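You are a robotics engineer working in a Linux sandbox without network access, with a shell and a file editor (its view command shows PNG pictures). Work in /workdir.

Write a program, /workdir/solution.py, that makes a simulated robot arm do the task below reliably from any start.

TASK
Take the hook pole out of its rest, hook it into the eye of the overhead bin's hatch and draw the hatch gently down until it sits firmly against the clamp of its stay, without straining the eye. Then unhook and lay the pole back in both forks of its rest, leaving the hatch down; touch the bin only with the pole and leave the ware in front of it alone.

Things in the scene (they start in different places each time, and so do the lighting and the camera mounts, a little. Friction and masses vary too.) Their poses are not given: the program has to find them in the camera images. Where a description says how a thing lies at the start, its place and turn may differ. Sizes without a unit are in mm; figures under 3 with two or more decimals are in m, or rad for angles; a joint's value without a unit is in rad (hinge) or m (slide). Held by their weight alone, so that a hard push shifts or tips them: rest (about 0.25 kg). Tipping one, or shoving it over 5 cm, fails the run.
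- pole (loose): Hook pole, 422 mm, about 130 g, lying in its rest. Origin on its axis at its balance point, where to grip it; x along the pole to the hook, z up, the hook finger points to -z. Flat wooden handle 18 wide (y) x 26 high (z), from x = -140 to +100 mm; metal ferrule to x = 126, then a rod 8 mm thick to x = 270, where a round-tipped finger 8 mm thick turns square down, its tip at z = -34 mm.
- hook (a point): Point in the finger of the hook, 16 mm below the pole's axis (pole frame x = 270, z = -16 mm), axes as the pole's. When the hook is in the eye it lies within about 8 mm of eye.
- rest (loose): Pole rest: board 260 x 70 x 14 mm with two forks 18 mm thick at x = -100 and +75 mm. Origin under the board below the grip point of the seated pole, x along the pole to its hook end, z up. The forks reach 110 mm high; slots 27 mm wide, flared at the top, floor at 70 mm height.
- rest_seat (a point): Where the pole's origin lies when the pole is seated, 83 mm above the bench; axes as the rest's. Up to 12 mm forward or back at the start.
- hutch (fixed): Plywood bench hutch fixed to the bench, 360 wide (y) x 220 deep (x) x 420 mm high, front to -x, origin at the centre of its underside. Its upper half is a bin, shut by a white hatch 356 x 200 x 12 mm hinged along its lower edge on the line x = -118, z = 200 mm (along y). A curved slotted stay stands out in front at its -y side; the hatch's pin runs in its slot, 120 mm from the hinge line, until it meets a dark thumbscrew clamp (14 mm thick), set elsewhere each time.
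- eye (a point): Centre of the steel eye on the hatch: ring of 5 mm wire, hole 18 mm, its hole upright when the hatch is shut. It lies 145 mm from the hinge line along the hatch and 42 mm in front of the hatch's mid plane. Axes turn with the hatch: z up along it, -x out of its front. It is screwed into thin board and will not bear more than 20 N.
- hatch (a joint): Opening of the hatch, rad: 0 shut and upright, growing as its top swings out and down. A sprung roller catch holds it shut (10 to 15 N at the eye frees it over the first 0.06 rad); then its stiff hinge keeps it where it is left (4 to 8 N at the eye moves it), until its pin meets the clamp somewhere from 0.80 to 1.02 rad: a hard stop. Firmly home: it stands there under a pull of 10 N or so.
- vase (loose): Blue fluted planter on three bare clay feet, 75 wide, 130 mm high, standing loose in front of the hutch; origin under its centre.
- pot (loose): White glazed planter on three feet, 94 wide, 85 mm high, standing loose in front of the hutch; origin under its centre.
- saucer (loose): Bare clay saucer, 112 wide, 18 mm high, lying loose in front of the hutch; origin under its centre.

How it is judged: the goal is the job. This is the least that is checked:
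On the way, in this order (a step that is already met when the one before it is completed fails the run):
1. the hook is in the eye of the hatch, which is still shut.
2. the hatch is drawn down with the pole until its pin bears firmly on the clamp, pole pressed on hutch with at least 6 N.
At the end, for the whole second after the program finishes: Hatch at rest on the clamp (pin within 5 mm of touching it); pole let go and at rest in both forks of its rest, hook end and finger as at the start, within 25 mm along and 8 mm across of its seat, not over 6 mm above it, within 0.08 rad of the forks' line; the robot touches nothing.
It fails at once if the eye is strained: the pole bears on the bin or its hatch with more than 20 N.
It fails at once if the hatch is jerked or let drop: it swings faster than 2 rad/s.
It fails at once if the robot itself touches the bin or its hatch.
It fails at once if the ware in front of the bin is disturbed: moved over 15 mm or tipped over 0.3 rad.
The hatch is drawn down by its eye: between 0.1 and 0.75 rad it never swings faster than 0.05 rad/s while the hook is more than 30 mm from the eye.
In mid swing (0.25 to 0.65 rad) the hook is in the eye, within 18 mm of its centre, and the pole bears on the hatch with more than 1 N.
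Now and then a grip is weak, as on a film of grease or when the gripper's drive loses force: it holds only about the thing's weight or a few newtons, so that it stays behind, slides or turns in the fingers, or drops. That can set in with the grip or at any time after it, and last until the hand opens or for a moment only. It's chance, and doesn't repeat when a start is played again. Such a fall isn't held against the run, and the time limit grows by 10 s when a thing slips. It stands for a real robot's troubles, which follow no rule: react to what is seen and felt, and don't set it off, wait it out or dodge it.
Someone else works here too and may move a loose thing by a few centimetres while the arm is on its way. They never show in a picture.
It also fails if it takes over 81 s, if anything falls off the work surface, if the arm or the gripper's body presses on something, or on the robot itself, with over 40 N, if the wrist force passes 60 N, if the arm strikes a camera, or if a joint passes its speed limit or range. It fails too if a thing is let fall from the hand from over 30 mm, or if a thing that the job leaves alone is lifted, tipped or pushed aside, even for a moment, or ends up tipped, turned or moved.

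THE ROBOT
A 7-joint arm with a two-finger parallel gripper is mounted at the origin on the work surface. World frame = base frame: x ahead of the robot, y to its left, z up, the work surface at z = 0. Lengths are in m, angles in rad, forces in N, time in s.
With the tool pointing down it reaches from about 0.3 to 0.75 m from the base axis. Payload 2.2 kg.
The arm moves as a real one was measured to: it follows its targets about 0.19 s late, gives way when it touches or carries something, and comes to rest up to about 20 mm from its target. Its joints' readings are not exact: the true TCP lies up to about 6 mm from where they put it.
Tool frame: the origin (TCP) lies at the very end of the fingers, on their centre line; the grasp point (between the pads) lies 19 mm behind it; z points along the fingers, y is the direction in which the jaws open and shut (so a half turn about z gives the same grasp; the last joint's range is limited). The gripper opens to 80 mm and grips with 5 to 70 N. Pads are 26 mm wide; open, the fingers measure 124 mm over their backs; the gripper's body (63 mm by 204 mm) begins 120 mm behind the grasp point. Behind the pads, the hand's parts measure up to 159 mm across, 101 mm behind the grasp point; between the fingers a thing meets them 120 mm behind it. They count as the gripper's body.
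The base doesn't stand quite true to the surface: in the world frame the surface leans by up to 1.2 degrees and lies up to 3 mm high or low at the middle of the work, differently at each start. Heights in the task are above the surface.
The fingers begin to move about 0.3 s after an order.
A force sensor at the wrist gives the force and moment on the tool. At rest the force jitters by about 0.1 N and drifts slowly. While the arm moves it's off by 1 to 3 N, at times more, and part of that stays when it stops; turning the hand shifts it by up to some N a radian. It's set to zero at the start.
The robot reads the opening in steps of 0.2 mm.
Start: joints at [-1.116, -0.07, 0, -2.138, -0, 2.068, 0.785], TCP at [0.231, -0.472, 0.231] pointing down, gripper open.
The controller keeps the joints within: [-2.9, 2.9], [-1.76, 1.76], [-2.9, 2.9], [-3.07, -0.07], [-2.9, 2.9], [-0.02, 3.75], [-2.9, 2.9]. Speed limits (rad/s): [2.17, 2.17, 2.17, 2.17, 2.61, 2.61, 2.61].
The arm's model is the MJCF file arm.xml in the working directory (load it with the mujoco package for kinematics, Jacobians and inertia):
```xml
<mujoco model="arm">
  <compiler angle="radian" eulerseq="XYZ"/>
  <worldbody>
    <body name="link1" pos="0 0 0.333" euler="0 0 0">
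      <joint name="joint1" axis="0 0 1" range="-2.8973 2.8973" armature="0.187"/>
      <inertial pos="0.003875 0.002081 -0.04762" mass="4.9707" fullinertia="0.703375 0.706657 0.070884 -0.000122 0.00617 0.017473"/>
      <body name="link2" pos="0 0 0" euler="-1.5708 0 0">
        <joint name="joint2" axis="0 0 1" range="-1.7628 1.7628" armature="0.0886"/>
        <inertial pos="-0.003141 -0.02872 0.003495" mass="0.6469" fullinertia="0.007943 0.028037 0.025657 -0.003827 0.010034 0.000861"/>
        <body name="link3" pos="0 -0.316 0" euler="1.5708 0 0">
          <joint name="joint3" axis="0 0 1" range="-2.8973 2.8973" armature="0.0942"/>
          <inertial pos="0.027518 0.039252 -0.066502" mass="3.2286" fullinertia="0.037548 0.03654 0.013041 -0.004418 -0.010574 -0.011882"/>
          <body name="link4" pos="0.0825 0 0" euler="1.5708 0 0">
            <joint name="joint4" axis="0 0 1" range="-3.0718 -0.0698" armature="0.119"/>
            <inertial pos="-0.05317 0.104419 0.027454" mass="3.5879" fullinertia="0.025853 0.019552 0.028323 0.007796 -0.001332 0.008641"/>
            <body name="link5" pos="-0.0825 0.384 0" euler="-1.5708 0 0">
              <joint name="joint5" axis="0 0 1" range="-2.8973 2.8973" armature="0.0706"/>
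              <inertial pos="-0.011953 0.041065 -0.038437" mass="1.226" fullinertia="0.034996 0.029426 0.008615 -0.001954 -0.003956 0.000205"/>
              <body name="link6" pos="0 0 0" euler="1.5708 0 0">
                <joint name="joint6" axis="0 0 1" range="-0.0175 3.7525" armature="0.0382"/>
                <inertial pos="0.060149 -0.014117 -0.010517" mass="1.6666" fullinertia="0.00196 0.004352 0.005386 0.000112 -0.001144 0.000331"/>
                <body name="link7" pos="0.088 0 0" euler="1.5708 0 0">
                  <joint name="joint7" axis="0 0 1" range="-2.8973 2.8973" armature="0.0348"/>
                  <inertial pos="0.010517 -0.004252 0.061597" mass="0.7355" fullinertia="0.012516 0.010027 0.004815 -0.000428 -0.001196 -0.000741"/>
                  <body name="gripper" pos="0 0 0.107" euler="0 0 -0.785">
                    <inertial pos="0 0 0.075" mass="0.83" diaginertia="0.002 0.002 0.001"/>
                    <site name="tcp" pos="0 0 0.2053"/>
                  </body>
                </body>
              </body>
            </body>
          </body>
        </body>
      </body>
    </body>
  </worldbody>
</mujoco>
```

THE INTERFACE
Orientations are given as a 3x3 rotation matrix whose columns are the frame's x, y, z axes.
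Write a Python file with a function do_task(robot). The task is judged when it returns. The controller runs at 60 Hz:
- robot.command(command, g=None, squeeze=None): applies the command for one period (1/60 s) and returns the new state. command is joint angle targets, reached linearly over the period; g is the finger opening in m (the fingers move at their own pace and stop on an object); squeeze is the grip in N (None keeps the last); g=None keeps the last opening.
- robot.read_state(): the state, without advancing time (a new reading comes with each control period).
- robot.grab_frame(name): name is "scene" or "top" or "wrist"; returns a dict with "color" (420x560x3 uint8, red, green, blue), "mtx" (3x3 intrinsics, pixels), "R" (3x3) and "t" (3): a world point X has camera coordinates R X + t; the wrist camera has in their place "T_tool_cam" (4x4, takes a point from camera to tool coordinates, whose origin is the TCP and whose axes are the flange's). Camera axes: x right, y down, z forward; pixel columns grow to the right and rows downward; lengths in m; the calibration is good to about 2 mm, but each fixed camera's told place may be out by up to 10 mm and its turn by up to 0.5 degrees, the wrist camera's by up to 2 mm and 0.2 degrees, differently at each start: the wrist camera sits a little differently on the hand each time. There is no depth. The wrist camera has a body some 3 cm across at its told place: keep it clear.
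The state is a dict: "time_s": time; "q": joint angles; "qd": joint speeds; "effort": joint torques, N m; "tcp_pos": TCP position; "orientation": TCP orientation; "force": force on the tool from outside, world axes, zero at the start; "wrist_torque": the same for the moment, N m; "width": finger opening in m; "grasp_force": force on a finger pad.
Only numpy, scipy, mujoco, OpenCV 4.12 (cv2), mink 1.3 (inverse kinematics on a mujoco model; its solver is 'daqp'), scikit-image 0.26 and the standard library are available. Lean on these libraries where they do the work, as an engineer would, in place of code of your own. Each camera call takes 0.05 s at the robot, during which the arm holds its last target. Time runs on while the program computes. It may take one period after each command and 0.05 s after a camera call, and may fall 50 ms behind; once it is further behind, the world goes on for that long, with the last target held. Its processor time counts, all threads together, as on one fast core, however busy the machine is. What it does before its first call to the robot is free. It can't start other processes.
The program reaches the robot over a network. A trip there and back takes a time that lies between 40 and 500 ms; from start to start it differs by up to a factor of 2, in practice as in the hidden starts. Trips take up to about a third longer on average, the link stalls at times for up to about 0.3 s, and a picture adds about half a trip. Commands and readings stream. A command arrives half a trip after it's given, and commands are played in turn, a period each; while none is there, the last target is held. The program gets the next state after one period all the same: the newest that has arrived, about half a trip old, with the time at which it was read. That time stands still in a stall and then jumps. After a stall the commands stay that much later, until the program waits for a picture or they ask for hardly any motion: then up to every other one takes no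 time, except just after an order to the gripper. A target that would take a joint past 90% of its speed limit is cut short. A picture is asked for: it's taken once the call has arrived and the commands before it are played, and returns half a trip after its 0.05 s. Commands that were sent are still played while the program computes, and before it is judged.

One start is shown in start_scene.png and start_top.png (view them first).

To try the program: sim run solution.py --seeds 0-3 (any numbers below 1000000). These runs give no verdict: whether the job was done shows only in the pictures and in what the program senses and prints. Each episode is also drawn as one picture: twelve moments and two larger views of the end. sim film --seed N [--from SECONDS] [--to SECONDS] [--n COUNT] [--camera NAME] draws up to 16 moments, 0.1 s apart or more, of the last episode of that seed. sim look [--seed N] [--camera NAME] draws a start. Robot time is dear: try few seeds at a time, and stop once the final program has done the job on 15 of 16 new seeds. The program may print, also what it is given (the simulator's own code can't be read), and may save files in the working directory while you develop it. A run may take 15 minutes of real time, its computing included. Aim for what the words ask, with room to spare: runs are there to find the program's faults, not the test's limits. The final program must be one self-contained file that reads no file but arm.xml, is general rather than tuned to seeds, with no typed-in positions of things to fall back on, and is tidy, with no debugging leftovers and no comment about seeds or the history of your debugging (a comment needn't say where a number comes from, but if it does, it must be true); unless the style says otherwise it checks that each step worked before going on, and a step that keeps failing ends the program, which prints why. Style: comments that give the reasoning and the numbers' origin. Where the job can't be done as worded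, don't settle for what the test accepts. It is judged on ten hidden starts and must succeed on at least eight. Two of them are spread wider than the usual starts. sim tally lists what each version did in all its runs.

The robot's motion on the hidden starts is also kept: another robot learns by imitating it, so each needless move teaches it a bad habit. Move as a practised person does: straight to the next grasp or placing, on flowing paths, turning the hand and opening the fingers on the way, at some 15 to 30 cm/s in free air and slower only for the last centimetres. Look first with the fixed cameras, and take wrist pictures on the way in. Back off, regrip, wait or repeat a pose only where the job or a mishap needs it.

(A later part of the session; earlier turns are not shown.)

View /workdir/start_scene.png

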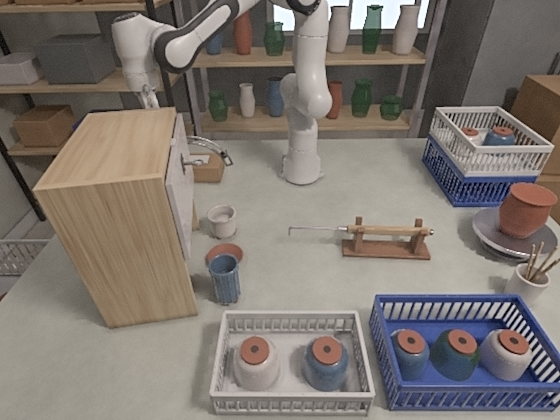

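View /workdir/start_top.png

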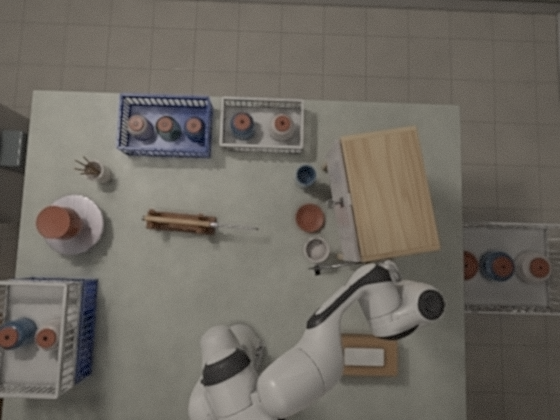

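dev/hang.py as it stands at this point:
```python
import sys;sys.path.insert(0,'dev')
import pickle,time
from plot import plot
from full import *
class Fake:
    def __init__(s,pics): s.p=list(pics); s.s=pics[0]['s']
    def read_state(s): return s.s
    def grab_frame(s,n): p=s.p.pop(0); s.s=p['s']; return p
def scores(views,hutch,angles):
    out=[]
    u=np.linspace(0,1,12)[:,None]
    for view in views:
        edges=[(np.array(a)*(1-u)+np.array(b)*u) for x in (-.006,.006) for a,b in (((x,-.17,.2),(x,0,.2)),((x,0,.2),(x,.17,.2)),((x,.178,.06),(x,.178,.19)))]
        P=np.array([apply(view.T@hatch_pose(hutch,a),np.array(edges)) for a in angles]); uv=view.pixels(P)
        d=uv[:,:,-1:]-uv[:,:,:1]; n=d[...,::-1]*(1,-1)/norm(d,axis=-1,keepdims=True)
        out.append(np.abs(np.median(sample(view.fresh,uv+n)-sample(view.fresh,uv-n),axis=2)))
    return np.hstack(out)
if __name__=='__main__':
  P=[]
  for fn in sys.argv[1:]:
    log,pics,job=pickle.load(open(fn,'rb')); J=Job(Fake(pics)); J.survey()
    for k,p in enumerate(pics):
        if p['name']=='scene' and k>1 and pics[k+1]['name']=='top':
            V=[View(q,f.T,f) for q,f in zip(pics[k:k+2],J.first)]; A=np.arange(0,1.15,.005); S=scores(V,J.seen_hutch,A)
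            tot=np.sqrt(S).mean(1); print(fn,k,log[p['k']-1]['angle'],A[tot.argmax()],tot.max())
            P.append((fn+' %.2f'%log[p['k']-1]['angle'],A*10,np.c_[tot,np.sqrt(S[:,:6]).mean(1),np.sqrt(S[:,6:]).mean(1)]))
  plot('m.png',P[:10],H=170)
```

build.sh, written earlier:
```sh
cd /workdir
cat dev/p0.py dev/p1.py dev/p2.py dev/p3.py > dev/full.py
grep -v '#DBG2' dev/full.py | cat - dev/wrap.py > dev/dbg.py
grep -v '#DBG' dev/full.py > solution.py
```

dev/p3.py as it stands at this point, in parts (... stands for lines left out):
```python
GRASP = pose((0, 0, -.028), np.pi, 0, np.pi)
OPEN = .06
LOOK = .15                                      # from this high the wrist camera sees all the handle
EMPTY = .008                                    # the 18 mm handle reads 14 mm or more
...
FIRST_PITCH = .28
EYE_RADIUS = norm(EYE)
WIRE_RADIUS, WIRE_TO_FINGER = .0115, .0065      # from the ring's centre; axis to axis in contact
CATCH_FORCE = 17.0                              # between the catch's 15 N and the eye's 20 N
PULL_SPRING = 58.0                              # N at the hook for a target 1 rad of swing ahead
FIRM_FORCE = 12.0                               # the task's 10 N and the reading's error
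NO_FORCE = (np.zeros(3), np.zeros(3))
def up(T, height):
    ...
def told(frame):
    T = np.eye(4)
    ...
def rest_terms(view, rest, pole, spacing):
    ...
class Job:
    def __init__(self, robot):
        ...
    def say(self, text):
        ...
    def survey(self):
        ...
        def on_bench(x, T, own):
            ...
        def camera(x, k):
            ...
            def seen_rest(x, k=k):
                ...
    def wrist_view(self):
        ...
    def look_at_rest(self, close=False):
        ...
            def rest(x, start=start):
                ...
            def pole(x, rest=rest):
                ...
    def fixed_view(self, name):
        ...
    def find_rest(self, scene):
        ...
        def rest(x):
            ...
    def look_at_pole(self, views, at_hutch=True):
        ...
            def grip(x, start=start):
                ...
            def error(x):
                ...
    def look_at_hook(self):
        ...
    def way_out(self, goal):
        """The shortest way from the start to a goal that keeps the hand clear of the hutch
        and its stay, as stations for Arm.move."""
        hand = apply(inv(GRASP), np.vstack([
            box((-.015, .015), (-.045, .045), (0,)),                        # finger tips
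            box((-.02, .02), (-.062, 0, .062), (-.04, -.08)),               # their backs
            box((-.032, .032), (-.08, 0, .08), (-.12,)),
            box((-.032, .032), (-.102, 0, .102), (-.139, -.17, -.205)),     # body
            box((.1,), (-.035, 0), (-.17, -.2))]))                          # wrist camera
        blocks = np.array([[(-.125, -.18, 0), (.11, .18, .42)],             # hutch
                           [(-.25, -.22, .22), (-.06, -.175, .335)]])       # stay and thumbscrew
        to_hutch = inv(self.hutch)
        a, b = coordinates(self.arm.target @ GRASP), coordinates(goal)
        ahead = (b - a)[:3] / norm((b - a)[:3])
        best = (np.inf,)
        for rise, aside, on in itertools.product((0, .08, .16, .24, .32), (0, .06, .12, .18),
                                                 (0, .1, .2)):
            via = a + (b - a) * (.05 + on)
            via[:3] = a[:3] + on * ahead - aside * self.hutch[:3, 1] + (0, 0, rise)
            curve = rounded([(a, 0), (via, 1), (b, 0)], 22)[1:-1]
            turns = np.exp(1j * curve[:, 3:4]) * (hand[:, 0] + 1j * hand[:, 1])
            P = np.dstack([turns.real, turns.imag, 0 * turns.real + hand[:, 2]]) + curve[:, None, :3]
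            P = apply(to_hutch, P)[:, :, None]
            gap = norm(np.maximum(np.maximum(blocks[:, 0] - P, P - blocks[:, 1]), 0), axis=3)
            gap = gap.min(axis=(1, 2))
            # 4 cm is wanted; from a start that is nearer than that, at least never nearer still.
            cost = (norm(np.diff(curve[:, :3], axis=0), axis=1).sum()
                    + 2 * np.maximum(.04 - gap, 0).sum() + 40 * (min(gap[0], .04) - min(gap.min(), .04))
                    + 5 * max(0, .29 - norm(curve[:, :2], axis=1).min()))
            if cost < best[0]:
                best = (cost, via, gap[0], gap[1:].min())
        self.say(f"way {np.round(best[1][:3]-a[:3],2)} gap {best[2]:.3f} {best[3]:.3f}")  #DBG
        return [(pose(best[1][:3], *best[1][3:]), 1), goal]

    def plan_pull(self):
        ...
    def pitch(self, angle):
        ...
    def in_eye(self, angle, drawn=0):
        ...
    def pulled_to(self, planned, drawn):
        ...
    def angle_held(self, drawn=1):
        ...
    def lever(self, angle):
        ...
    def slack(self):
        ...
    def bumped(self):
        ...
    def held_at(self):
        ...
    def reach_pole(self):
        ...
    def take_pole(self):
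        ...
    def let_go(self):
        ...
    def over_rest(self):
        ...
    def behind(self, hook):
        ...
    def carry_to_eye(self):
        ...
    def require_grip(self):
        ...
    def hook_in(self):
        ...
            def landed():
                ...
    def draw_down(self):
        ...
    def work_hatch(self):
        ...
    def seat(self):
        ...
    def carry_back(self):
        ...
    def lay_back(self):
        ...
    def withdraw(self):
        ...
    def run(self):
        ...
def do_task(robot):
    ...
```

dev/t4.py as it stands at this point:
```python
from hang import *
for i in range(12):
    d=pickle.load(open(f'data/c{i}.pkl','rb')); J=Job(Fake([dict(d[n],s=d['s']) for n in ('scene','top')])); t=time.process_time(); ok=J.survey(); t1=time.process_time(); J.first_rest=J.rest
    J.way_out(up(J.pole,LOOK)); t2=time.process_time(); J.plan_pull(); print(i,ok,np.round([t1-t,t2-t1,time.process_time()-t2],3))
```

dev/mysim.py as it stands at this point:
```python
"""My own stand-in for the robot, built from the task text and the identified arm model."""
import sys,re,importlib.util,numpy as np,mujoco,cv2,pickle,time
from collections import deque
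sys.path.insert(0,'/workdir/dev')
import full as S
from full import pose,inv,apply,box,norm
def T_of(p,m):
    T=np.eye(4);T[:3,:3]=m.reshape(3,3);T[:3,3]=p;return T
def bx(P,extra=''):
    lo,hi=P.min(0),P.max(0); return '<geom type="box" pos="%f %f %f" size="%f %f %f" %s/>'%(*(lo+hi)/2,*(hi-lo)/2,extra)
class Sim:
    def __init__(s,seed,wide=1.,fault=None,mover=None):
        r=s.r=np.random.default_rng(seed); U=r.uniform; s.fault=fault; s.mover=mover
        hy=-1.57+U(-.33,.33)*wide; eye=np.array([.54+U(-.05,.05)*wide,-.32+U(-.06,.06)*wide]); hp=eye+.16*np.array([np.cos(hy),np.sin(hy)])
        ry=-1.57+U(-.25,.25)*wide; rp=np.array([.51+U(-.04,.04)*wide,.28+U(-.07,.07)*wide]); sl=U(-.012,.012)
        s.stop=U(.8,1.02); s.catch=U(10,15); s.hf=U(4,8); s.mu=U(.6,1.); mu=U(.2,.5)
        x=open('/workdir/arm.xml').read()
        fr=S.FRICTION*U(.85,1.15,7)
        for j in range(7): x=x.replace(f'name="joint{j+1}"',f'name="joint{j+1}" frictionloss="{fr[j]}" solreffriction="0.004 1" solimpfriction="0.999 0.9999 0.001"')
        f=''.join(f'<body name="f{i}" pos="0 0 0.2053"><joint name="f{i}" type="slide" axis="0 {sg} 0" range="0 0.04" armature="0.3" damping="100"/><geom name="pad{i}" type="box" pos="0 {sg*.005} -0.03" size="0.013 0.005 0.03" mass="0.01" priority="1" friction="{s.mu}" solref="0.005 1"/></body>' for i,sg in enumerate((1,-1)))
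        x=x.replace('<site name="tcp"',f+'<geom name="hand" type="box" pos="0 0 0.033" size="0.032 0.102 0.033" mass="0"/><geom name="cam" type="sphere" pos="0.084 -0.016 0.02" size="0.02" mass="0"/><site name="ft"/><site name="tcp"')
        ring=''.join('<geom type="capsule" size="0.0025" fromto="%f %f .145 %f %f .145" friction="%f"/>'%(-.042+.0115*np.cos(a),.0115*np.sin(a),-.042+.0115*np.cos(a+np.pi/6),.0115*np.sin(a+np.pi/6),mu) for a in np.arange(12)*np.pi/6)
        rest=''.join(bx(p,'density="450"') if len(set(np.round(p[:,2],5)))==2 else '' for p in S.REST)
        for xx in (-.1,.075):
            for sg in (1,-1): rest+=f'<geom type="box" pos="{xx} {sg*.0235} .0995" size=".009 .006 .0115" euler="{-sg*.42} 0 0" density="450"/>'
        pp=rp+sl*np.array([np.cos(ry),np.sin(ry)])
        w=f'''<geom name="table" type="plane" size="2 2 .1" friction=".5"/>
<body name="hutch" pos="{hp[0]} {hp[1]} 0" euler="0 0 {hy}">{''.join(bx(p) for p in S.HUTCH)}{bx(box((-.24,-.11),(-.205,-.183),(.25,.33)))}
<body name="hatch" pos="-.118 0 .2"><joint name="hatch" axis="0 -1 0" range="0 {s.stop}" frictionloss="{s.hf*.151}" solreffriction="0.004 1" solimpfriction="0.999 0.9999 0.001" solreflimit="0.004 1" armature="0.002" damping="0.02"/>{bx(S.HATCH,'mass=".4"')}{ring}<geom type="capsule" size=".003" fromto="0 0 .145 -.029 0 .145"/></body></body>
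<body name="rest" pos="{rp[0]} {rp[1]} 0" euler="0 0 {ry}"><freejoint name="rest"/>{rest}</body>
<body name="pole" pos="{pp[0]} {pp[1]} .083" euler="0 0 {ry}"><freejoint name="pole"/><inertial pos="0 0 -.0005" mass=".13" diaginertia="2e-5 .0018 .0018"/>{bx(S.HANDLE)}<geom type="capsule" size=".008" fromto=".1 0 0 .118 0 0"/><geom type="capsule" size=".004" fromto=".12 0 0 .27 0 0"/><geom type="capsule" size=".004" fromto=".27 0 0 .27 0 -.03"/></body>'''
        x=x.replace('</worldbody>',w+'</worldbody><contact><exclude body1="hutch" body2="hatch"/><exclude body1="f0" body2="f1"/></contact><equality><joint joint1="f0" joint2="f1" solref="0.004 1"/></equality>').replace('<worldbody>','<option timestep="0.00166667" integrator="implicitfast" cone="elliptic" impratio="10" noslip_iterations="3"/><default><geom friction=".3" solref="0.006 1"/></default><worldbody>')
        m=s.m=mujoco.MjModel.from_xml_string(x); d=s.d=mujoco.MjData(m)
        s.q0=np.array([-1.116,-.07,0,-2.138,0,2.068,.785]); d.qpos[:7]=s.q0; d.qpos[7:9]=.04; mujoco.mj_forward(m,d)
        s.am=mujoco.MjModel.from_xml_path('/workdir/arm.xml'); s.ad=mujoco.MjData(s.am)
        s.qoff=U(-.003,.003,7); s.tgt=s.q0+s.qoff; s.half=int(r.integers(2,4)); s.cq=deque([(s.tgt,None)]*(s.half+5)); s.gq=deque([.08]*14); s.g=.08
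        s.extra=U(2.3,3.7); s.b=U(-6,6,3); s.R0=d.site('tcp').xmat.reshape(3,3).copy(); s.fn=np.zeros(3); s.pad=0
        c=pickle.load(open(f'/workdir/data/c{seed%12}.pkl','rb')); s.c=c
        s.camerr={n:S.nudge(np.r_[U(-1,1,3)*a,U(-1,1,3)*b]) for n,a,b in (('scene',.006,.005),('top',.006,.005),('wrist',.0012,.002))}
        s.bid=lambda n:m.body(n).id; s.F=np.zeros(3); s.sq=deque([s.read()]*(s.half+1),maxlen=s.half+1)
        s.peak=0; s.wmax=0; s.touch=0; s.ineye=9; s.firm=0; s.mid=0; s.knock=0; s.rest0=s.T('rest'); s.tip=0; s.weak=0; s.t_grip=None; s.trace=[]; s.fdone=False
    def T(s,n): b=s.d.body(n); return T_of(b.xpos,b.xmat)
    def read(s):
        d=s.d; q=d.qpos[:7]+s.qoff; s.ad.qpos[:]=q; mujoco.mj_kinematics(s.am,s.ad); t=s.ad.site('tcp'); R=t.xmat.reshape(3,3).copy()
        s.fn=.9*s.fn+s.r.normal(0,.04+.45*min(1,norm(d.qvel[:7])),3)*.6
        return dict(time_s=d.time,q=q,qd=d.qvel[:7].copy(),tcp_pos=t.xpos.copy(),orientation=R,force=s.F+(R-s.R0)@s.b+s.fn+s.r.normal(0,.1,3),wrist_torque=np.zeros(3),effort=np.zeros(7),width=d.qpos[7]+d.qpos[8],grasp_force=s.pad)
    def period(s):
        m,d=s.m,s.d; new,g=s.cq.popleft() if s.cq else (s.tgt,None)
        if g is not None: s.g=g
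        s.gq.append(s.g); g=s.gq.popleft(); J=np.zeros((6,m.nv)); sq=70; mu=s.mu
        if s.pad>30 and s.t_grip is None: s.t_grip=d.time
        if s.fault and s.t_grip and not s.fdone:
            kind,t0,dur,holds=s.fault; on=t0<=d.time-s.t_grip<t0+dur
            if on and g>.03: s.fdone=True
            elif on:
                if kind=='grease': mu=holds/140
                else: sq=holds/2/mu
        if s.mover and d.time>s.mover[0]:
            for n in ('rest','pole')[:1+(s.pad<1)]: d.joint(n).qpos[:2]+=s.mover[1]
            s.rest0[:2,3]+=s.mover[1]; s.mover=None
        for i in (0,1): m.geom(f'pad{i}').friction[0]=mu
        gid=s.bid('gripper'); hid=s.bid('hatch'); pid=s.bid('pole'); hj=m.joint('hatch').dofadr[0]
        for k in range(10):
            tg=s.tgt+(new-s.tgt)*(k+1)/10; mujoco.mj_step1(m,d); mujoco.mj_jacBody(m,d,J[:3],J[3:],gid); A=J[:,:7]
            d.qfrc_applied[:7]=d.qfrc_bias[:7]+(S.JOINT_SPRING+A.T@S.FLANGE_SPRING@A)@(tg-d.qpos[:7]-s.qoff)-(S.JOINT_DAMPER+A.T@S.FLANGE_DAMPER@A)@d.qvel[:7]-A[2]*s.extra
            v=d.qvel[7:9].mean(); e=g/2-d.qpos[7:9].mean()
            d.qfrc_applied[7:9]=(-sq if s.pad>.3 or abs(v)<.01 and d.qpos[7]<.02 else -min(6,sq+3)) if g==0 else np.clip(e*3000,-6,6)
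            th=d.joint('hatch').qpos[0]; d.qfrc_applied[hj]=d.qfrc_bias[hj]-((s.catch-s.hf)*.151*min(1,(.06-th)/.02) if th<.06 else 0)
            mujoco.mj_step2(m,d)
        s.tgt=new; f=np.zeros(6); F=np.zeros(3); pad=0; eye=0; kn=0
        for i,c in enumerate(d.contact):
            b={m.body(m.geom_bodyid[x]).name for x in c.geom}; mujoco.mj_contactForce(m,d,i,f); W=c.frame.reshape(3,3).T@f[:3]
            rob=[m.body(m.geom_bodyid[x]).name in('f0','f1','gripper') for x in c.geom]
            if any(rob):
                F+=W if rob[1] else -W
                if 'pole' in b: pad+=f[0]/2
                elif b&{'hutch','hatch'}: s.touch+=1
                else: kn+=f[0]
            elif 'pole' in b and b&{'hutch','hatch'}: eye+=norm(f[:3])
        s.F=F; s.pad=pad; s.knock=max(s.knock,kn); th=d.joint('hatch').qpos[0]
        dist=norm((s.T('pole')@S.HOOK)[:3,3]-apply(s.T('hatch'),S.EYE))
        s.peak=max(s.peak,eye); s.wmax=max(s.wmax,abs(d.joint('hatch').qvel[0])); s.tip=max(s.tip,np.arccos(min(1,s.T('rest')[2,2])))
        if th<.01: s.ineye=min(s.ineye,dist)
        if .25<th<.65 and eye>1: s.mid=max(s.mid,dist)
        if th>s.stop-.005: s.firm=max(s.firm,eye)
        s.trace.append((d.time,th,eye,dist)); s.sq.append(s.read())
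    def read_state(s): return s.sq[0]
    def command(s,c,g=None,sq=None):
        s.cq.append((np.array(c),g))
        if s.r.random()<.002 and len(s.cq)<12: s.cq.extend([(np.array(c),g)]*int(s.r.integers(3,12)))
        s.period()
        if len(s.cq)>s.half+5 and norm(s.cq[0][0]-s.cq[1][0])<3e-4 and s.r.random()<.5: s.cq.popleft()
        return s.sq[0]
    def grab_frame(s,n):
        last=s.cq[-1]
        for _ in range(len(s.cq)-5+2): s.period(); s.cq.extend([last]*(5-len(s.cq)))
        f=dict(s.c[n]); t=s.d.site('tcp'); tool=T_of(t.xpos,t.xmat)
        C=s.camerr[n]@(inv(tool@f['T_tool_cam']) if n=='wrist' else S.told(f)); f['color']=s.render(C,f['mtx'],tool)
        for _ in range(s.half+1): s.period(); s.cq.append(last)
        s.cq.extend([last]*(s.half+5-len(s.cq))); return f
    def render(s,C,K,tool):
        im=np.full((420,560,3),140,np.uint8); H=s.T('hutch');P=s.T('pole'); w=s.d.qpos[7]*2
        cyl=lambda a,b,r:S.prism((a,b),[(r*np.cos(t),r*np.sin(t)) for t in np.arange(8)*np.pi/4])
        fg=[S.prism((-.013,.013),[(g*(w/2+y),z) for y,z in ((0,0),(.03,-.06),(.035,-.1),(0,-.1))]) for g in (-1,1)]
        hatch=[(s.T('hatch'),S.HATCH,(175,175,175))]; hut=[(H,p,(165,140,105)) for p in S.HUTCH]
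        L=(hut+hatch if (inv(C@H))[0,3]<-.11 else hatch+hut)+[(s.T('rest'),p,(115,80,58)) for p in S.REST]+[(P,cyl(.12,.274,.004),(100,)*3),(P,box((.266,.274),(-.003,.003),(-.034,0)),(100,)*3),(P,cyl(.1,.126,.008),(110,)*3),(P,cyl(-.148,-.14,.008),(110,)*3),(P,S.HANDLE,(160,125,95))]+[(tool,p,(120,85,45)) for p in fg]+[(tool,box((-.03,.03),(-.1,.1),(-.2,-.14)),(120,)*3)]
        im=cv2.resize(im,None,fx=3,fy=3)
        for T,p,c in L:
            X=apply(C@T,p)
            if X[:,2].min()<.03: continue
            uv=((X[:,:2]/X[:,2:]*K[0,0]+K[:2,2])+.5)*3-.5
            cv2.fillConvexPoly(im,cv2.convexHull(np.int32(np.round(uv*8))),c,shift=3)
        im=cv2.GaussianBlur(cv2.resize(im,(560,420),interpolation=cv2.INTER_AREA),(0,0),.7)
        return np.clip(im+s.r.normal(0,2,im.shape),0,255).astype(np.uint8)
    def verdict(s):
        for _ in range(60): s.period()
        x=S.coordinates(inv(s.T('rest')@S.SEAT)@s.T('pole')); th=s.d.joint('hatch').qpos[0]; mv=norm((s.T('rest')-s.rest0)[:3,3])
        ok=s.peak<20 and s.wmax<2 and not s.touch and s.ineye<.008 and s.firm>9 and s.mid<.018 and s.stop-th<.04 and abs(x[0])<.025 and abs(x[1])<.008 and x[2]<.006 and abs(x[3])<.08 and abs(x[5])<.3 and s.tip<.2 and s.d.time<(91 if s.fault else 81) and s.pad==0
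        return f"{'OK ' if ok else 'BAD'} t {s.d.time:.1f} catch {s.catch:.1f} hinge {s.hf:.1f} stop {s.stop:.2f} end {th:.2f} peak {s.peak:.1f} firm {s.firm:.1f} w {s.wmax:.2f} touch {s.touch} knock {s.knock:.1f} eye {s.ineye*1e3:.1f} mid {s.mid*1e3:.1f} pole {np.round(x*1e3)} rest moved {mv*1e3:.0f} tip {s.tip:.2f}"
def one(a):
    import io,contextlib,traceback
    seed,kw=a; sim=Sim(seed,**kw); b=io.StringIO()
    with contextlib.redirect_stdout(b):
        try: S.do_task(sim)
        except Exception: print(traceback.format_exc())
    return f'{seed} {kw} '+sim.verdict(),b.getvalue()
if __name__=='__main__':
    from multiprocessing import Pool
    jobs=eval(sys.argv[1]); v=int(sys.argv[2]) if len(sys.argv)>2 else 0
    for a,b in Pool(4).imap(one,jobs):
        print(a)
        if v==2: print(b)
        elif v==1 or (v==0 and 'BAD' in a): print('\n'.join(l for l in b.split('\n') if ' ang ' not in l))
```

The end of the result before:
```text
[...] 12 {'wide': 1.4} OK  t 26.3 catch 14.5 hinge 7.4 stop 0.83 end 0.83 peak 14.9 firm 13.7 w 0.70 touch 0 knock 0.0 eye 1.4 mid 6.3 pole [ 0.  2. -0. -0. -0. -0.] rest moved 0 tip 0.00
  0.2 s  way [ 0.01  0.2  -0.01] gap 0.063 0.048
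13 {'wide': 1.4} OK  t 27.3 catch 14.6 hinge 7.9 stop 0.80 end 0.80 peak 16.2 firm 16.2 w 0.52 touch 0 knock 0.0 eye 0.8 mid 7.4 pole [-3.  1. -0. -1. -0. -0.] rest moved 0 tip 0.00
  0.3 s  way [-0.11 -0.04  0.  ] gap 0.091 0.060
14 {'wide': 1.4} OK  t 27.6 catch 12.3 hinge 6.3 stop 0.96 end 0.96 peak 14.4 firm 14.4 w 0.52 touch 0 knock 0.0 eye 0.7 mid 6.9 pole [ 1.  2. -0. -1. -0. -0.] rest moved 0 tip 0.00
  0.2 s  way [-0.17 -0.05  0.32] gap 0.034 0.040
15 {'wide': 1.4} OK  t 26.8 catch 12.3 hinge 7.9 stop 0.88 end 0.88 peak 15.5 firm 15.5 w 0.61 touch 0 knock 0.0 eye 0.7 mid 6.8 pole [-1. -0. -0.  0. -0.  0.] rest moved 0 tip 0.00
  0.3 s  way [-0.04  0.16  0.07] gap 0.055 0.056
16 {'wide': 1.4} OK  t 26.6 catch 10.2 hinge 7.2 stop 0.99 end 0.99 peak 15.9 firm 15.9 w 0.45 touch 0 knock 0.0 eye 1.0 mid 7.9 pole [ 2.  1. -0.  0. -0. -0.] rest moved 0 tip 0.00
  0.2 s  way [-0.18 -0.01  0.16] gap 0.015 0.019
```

```bash
cd /workdir; python - <<'E'
s=open('dev/p3.py').read()
s=s.replace('''                           [(-.25, -.22, .22), (-.06, -.175, .335)]])       # stay and thumbscrew''','''                           [(-.25, -.195, .22), (-.06, -.175, .335)],       # stay
                           [(-.245, -.22, .24), (-.19, -.175, .3)]])        # its thumbscrew''')
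open('dev/p3.py','w').write(s)
E
sh dev/build.sh; export OMP_NUM_THREADS=1; python dev/t4.py | grep way; cat > dev/t5.py <<'E'
from hang import *
out=[]
for i in (3,6,7,2):
    d=pickle.load(open(f'data/c{i}.pkl','rb')); J=Job(Fake([dict(d[n],s=d['s']) for n in ('scene','top')])); J.survey()
    print(i,np.round(apply(inv(J.hutch)@J.arm.tool,[(0,0,0),(0,.102,-.14),(0,-.102,-.14)]),3).tolist())
    row=[]
    for v,n in zip(J.first,('scene','top')):
        im=cv2.resize(d[n]['color'],None,fx=5,fy=5,interpolation=cv2.INTER_CUBIC)
        P=[apply(hatch_pose(J.hutch,a),(0,-.187,.12)) for a in np.arange(-.4,1.3,.1)]+list(apply(J.hutch,box((-.245,-.19),(-.22,),(.24,.3))))
        uv=v.pixels(apply(v.T,np.array(P)))*5+2
        for p in uv: cv2.circle(im,tuple(np.int32(p).tolist()),2,(255,0,255),-1)
        c=np.int32(uv.mean(0)); row.append(im[c[1]-200:c[1]+200,c[0]-220:c[0]+220])
    out.append(np.hstack(row))
cv2.imwrite('m.png',np.vstack([np.hstack(out[:2]),np.hstack(out[2:])])[...,::-1])
E
python dev/t5.py
```

View /workdir/m.png

```text
  0.0 s  way [ 0.02  0.19 -0.  ] gap 0.057 0.042
  0.0 s  way [-0.06  0.01  0.  ] gap 0.049 0.051
  0.0 s  way [-0.17 -0.06  0.32] gap 0.007 0.011
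  0.0 s  way [-0.18  0.01  0.32] gap 0.000 0.000
  0.0 s  way [-0.18 -0.03  0.24] gap 0.015 0.018
  0.0 s  way [-0.1   0.23 -0.01] gap 0.021 0.025
  0.0 s  way [-0.18 -0.    0.16] gap 0.002 0.006
  0.0 s  way [-0.17  0.06 -0.  ] gap 0.014 0.018
  0.0 s  way [-0.12  0.    0.  ] gap 0.069 0.055
  0.0 s  way [0.01 0.19 0.07] gap 0.077 0.044
  0.0 s  way [-0.1   0.18  0.07] gap 0.042 0.045
  0.0 s  way [-0.12  0.03 -0.  ] gap 0.020 0.023
3 [[0.026, -0.284, 0.236], [0.075, -0.37, 0.378], [-0.022, -0.191, 0.374]]
6 [[0.004, -0.287, 0.226], [0.048, -0.38, 0.365], [-0.038, -0.195, 0.367]]
7 [[0.11, -0.29, 0.234], [0.18, -0.362, 0.375], [0.038, -0.216, 0.373]]
2 [[-0.065, -0.293, 0.235], [-0.055, -0.394, 0.376], [-0.077, -0.191, 0.375]]
```

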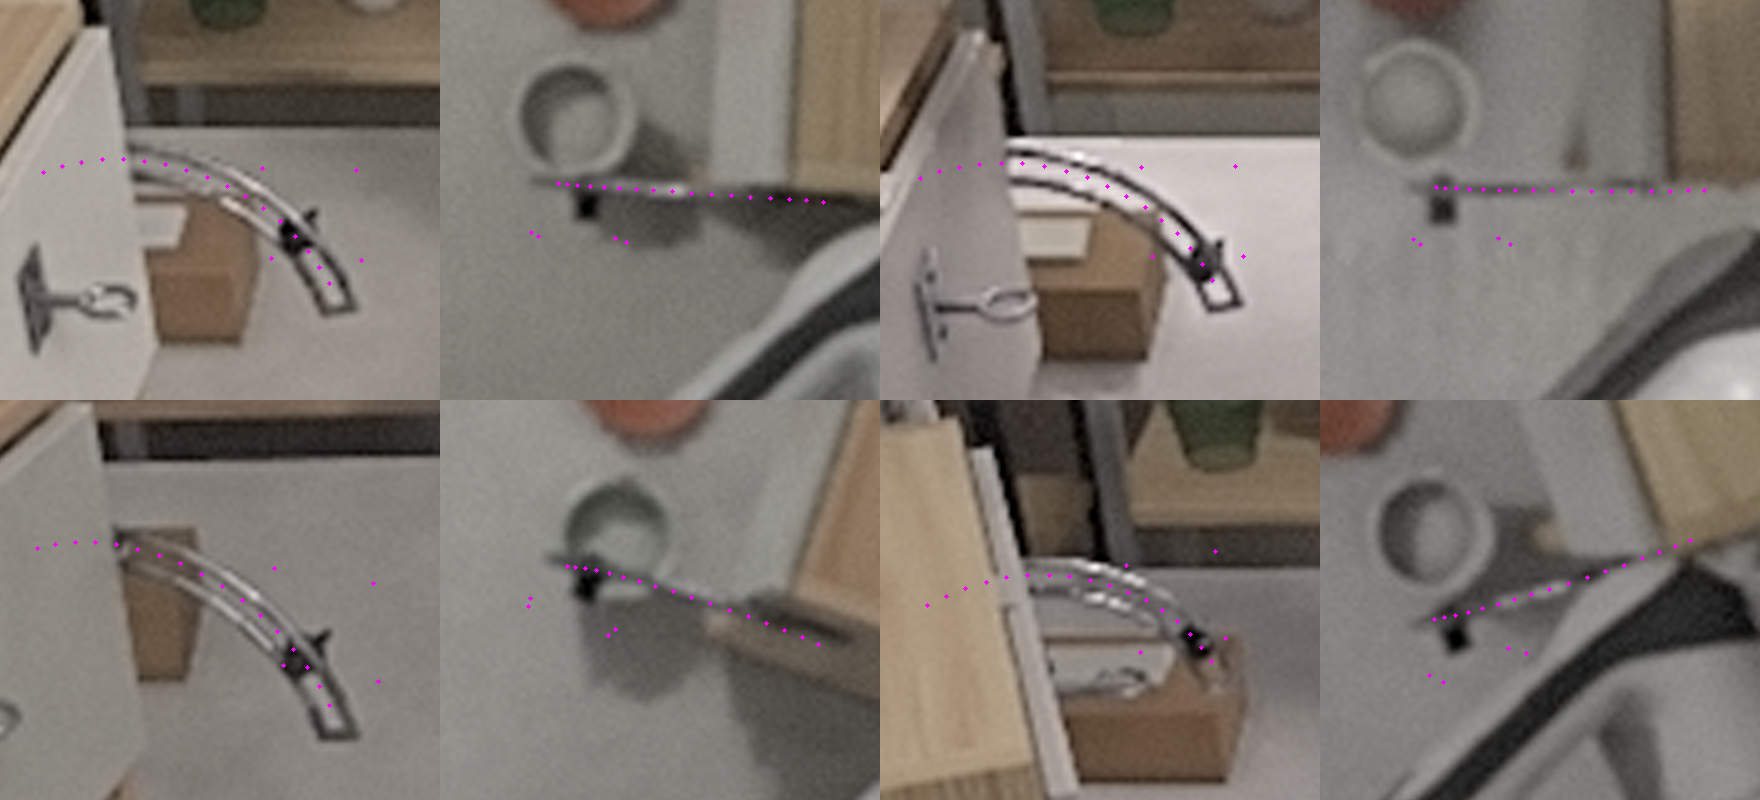

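```bash
cd /workdir; python - <<'E'
s=open('dev/p3.py').read()
s=s.replace('''22)[1:-1]''','''22)[1:-1]''')
s=s.replace('''            gap = norm(np.maximum(np.maximum(blocks[:, 0] - P, P - blocks[:, 1]), 0), axis=3)
            gap = gap.min(axis=(1, 2))
''','''            beyond = np.maximum(blocks[:, 0] - P, P - blocks[:, 1])
            gap = norm(np.maximum(beyond, 0), axis=3) + np.minimum(beyond.max(axis=3), 0)
            gap = gap.min(axis=(1, 2))
''')
open('dev/p3.py','w').write(s)
s=open('dev/mysim.py').read()
s=s.replace("        ry=-1.57","        hp[0]+=max(0,.283+.0-(hp-[.231,-.472])@[-np.sin(hy),np.cos(hy)]+.008)\n        ry=-1.57").replace('size="0.032 0.102 0.033"','size="0.025 0.1 0.033"')
open('dev/mysim.py','w').write(s)
E
sh dev/build.sh; export OMP_NUM_THREADS=1; python dev/t4.py | grep way;  python dev/mysim.py "[(i,{}) for i in (2,3,11)]+[(20+i,dict(mover=(t,d))) for i,(t,d) in enumerate([(2,(.03,.02)),(3,(-.04,0)),(2,(0,.045)),(4.4,(.03,0)),(4.4,(.012,.02)),(4.4,(0,-.03)),(12,(.04,0)),(12,(-.04,0)),(12,(0,.045)),(12,(0,-.04)),(20,(-.02,.03))])]" 1 | grep -E "^[0-9]|find|met|stopped|Error"
```

```bash
cd /workdir; export OMP_NUM_THREADS=1; python dev/mysim.py "[(1,dict(fault=(k,t,d,h))) for k in ('grease','drive') for t in (0,1.5,7) for d in (1,99) for h in (1.6,3.5)]" 1 | grep -vE " (way|rest|pole|opening|check|aimed|in|laid|grasp|pull) [^a-z]|grasp off|pull turn"
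```

```text
  0.0 s  way [ 0.02  0.19 -0.  ] gap 0.057 0.042
  0.0 s  way [-0.06  0.01  0.  ] gap 0.049 0.051
  0.0 s  way [-0.17 -0.06  0.32] gap 0.007 0.011
  0.0 s  way [-0.18  0.01  0.32] gap -0.005 -0.001
  0.0 s  way [-0.18 -0.03  0.24] gap 0.015 0.018
  0.0 s  way [-0.1   0.23 -0.01] gap 0.021 0.025
  0.0 s  way [-0.18 -0.    0.16] gap 0.002 0.006
  0.0 s  way [-0.17  0.06 -0.  ] gap 0.014 0.018
  0.0 s  way [-0.12  0.    0.  ] gap 0.069 0.055
  0.0 s  way [0.01 0.19 0.07] gap 0.077 0.044
  0.0 s  way [-0.1   0.18  0.07] gap 0.042 0.045
  0.0 s  way [-0.12  0.03 -0.  ] gap 0.020 0.023
2 {} OK  t 25.7 catch 11.4 hinge 6.6 stop 0.81 end 0.81 peak 15.0 firm 15.0 w 0.63 touch 0 knock 0.0 eye 0.4 mid 6.3 pole [ 0.  0. -0. -1. -0. -0.] rest moved 0 tip 0.00
3 {} OK  t 24.1 catch 13.7 hinge 4.5 stop 0.84 end 0.84 peak 14.2 firm 12.9 w 1.02 touch 0 knock 0.0 eye 0.5 mid 7.0 pole [-4.  1. -0. -3. -0. -0.] rest moved 0 tip 0.00
11 {} OK  t 27.2 catch 14.7 hinge 6.5 stop 0.83 end 0.83 peak 15.2 firm 14.5 w 0.75 touch 0 knock 0.0 eye 0.4 mid 6.8 pole [-1.  1. -0.  1. -0.  0.] rest moved 0 tip 0.00
20 {'mover': (2, (0.03, 0.02))} OK  t 27.8 catch 13.5 hinge 5.8 stop 1.02 end 1.02 peak 14.4 firm 14.4 w 0.91 touch 0 knock 0.0 eye 0.6 mid 7.3 pole [ 1. -0. -0. -5. -0. -0.] rest moved 0 tip 0.00
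  4.2 s  find rest [0.987012987012987] [-4. -2.  0. -4. -0. -0.]
21 {'mover': (3, (-0.04, 0))} OK  t 27.7 catch 14.8 hinge 6.7 stop 0.82 end 0.82 peak 15.5 firm 14.3 w 0.62 touch 0 knock 0.0 eye 0.9 mid 7.6 pole [ 1.  1. -0. -2. -0. -0.] rest moved 0 tip 0.00
22 {'mover': (2, (0, 0.045))} OK  t 28.3 catch 10.3 hinge 6.2 stop 0.98 end 0.98 peak 14.9 firm 14.9 w 0.53 touch 0 knock 0.0 eye 0.9 mid 7.5 pole [ 4.  1. -0.  0. -0. -0.] rest moved 0 tip 0.00
23 {'mover': (4.4, (0.03, 0))} OK  t 29.6 catch 13.6 hinge 5.9 stop 0.85 end 0.85 peak 14.1 firm 13.1 w 0.70 touch 0 knock 0.0 eye 0.8 mid 7.0 pole [ 1.  0. -0.  1. -0.  0.] rest moved 0 tip 0.00
  6.5 s  find rest [0.9594594594594594] [ -6.  28.  -0. -10.  -0.  -0.]
24 {'mover': (4.4, (0.012, 0.02))} OK  t 30.2 catch 13.7 hinge 7.3 stop 0.82 end 0.82 peak 14.2 firm 13.6 w 0.72 touch 0 knock 0.0 eye 1.1 mid 7.5 pole [ 1.  2. -0.  1. -0.  0.] rest moved 0 tip 0.00
  7.0 s  find rest [0.9571428571428572] [-24.   9.   0.   4.  -0.  -0.]
25 {'mover': (4.4, (0, -0.03))} OK  t 26.1 catch 10.6 hinge 4.9 stop 0.97 end 0.97 peak 14.4 firm 14.4 w 0.71 touch 0 knock 0.0 eye 0.5 mid 8.2 pole [ 0.  1. -0. -3. -0. -0.] rest moved 0 tip 0.00
  4.1 s  find rest [1.0] [ 1.  1. -0.  5. -0.  0.]
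26 {'mover': (12, (0.04, 0))} OK  t 25.5 catch 12.8 hinge 4.7 stop 0.84 end 0.84 peak 13.3 firm 13.3 w 0.90 touch 0 knock 0.0 eye 0.9 mid 7.7 pole [-0.  1. -0.  2. -0.  0.] rest moved 0 tip 0.00
27 {'mover': (12, (-0.04, 0))} OK  t 26.6 catch 11.5 hinge 7.8 stop 0.84 end 0.84 peak 14.7 firm 14.7 w 0.48 touch 0 knock 0.0 eye 1.0 mid 7.0 pole [-4.  1. -0. -3. -0. -0.] rest moved 0 tip 0.00
28 {'mover': (12, (0, 0.045))} OK  t 28.4 catch 12.7 hinge 7.1 stop 1.01 end 1.01 peak 13.1 firm 13.1 w 0.66 touch 0 knock 0.0 eye 0.2 mid 7.3 pole [-25.   1.  -0.  -0.   0.  -0.] rest moved 0 tip 0.00
29 {'mover': (12, (0, -0.04))} OK  t 25.4 catch 10.1 hinge 5.0 stop 0.88 end 0.88 peak 13.1 firm 13.1 w 0.69 touch 0 knock 0.0 eye 1.3 mid 6.7 pole [ 0.  3. -0.  2. -0.  0.] rest moved 0 tip 0.00
 20.1 s  find rest [1.0] [37.  7.  0.  1.  0. -0.]
30 {'mover': (20, (-0.02, 0.03))} BAD t 25.9 catch 12.0 hinge 6.4 stop 0.82 end 0.82 peak 14.3 firm 14.3 w 0.72 touch 0 knock 0.0 eye 0.5 mid 7.2 pole [-49.   1.  -1.  -3. -31.  -0.] rest moved 0 tip 0.00
```

```text
 17.0 s  end of pull: home True angle 0.884 force 12.2 peak 12.6 hinge 4.2
 17.7 s  the hatch stands on the clamp at 0.90 rad
 23.7 s  done: the hatch is down and the pole lies in its rest

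 17.0 s  end of pull: home True angle 0.884 force 12.2 peak 12.6 hinge 4.2
 17.7 s  the hatch stands on the clamp at 0.90 rad
 23.7 s  done: the hatch is down and the pole lies in its rest

 11.5 s  end of pull: home False angle 0.072 force 1.3 peak 1.4 hinge 0.0
 12.1 s  the pole has slid in the fingers
 12.1 s  the grip is weak: laying the pole back to take it afresh
 15.0 s  the pole has left the fingers
 18.9 s  stopped: the pole is not seen in its rest, or can't be reached

 11.6 s  end of pull: home False angle 0.075 force 3.7 peak 3.7 hinge 0.0
 12.3 s  the pole has slid in the fingers
 13.3 s  end of pull: home False angle 0.072 force 3.8 peak 3.8 hinge 0.0
 13.9 s  the pole has slid in the fingers
 13.9 s  the grip is weak: laying the pole back to take it afresh
 16.8 s  the pole has left the fingers
 20.8 s  stopped: the pole is not seen in its rest, or can't be reached

 17.0 s  end of pull: home True angle 0.885 force 12.2 peak 12.6 hinge 4.2
 17.7 s  the hatch stands on the clamp at 0.90 rad
 23.7 s  done: the hatch is down and the pole lies in its rest

 17.0 s  end of pull: home True angle 0.884 force 12.2 peak 12.6 hinge 4.2
 17.7 s  the hatch stands on the clamp at 0.90 rad
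 23.7 s  done: the hatch is down and the pole lies in its rest

 11.5 s  end of pull: home False angle 0.072 force 1.3 peak 1.4 hinge 0.0
 12.1 s  the pole has slid in the fingers
 12.1 s  the grip is weak: laying the pole back to take it afresh
 15.0 s  the pole has left the fingers
 18.9 s  stopped: the pole is not seen in its rest, or can't be reached

 11.6 s  end of pull: home False angle 0.075 force 3.7 peak 3.7 hinge 0.0
 12.3 s  the pole has slid in the fingers
 13.3 s  end of pull: home False angle 0.072 force 3.8 peak 3.8 hinge 0.0
 13.9 s  the pole has slid in the fingers
 13.9 s  the grip is weak: laying the pole back to take it afresh
 16.8 s  the pole has left the fingers
 20.8 s  stopped: the pole is not seen in its rest, or can't be reached

 13.8 s  end of pull: home False angle 0.513 force 1.3 peak 12.6 hinge 3.1
 14.5 s  the pole has slid in the fingers
 14.5 s  the grip is weak: laying the pole back to take it afresh
 31.4 s  end of pull: home True angle 0.883 force 11.7 peak 11.8 hinge 3.9
 32.0 s  the hatch stands on the clamp at 0.90 rad
 38.0 s  done: the hatch is down and the pole lies in its rest

 14.8 s  end of pull: home False angle 0.700 force 3.7 peak 12.6 hinge 3.5
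 15.5 s  the pole has slid in the fingers
 15.8 s  end of pull: home False angle 0.489 force 1.9 peak 2.0 hinge 0.3
 19.9 s  end of pull: home True angle 0.884 force 12.4 peak 12.4 hinge 3.9
 20.6 s  the hatch stands on the clamp at 0.90 rad
 26.5 s  done: the hatch is down and the pole lies in its rest

 13.8 s  end of pull: home False angle 0.513 force 1.3 peak 12.6 hinge 3.1
 14.5 s  the pole has slid in the fingers
 14.5 s  the grip is weak: laying the pole back to take it afresh
 17.1 s  the pole has left the fingers
 21.1 s  stopped: the pole is not seen in its rest, or can't be reached

 14.8 s  end of pull: home False angle 0.702 force 3.7 peak 12.6 hinge 3.5
 15.5 s  the pole has slid in the fingers
 15.5 s  the grip is weak: laying the pole back to take it afresh
 18.2 s  the pole has left the fingers
 22.2 s  stopped: the pole is not seen in its rest, or can't be reached

  6.6 s  the grip or the load has changed on the way: looking at the pole
  6.7 s  the grip is weak: laying the pole back to take it afresh
 23.5 s  end of pull: home True angle 0.881 force 11.6 peak 12.6 hinge 4.1
 24.3 s  the hatch stands on the clamp at 0.89 rad
 30.2 s  done: the hatch is down and the pole lies in its rest

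  6.6 s  the grip or the load has changed on the way: looking at the pole
  6.7 s  the grip is weak: laying the pole back to take it afresh
 12.3 s  stopped: the pole is not seen in its rest, or can't be reached

  6.6 s  the grip or the load has changed on the way: looking at the pole
  6.7 s  the grip is weak: laying the pole back to take it afresh
 23.0 s  end of pull: home True angle 0.881 force 11.7 peak 12.8 hinge 4.2
 23.6 s  the hatch stands on the clamp at 0.90 rad
 29.6 s  done: the hatch is down and the pole lies in its rest

  6.6 s  the grip or the load has changed on the way: looking at the pole
  6.7 s  the grip is weak: laying the pole back to take it afresh
 12.3 s  stopped: the pole is not seen in its rest, or can't be reached

  8.1 s  the grip or the load has changed on the way: looking at the pole
  8.2 s  the grip is weak: laying the pole back to take it afresh
 26.3 s  end of pull: home True angle 0.884 force 11.7 peak 12.6 hinge 4.2
 27.0 s  the hatch stands on the clamp at 0.89 rad
 32.9 s  done: the hatch is down and the pole lies in its rest

  8.1 s  the grip or the load has changed on the way: looking at the pole
  8.2 s  the grip is weak: laying the pole back to take it afresh
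 26.4 s  end of pull: home True angle 0.884 force 11.5 peak 12.6 hinge 4.1
 27.1 s  the hatch stands on the clamp at 0.89 rad
 33.0 s  done: the hatch is down and the pole lies in its rest

  8.1 s  the grip or the load has changed on the way: looking at the pole
  8.2 s  the grip is weak: laying the pole back to take it afresh
 26.5 s  end of pull: home True angle 0.885 force 12.2 peak 12.7 hinge 4.2
 27.1 s  the hatch stands on the clamp at 0.89 rad
 33.1 s  done: the hatch is down and the pole lies in its rest

  8.1 s  the grip or the load has changed on the way: looking at the pole
  8.2 s  the grip is weak: laying the pole back to take it afresh
 26.3 s  end of pull: home True angle 0.884 force 11.2 peak 12.6 hinge 4.2
 27.0 s  the hatch stands on the clamp at 0.89 rad
 32.9 s  done: the hatch is down and the pole lies in its rest

 13.4 s  end of pull: home False angle 0.395 force 3.1 peak 12.6 hinge 3.4
 14.0 s  the grip is weak: laying the pole back to take it afresh
 30.9 s  end of pull: home True angle 0.883 force 12.3 peak 12.3 hinge 4.2
 31.6 s  the hatch stands on the clamp at 0.89 rad
 37.5 s  done: the hatch is down and the pole lies in its rest

 13.4 s  end of pull: home False angle 0.394 force 3.2 peak 12.6 hinge 3.4
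 14.0 s  the grip is weak: laying the pole back to take it afresh
 30.8 s  end of pull: home True angle 0.883 force 11.8 peak 11.8 hinge 4.0
 31.4 s  the hatch stands on the clamp at 0.90 rad
 37.4 s  done: the hatch is down and the pole lies in its rest

 13.4 s  end of pull: home False angle 0.395 force 3.1 peak 12.6 hinge 3.4
 14.0 s  the grip is weak: laying the pole back to take it afresh
 30.8 s  end of pull: home True angle 0.882 force 12.4 peak 12.4 hinge 4.4
 31.5 s  the hatch stands on the clamp at 0.89 rad
 37.4 s  done: the hatch is down and the pole lies in its rest

 13.4 s  end of pull: home False angle 0.394 force 3.2 peak 12.6 hinge 3.4
 14.0 s  the grip is weak: laying the pole back to take it afresh
 30.9 s  end of pull: home True angle 0.884 force 11.5 peak 11.5 hinge 4.3
 31.5 s  the hatch stands on the clamp at 0.89 rad
 37.5 s  done: the hatch is down and the pole lies in its rest
```

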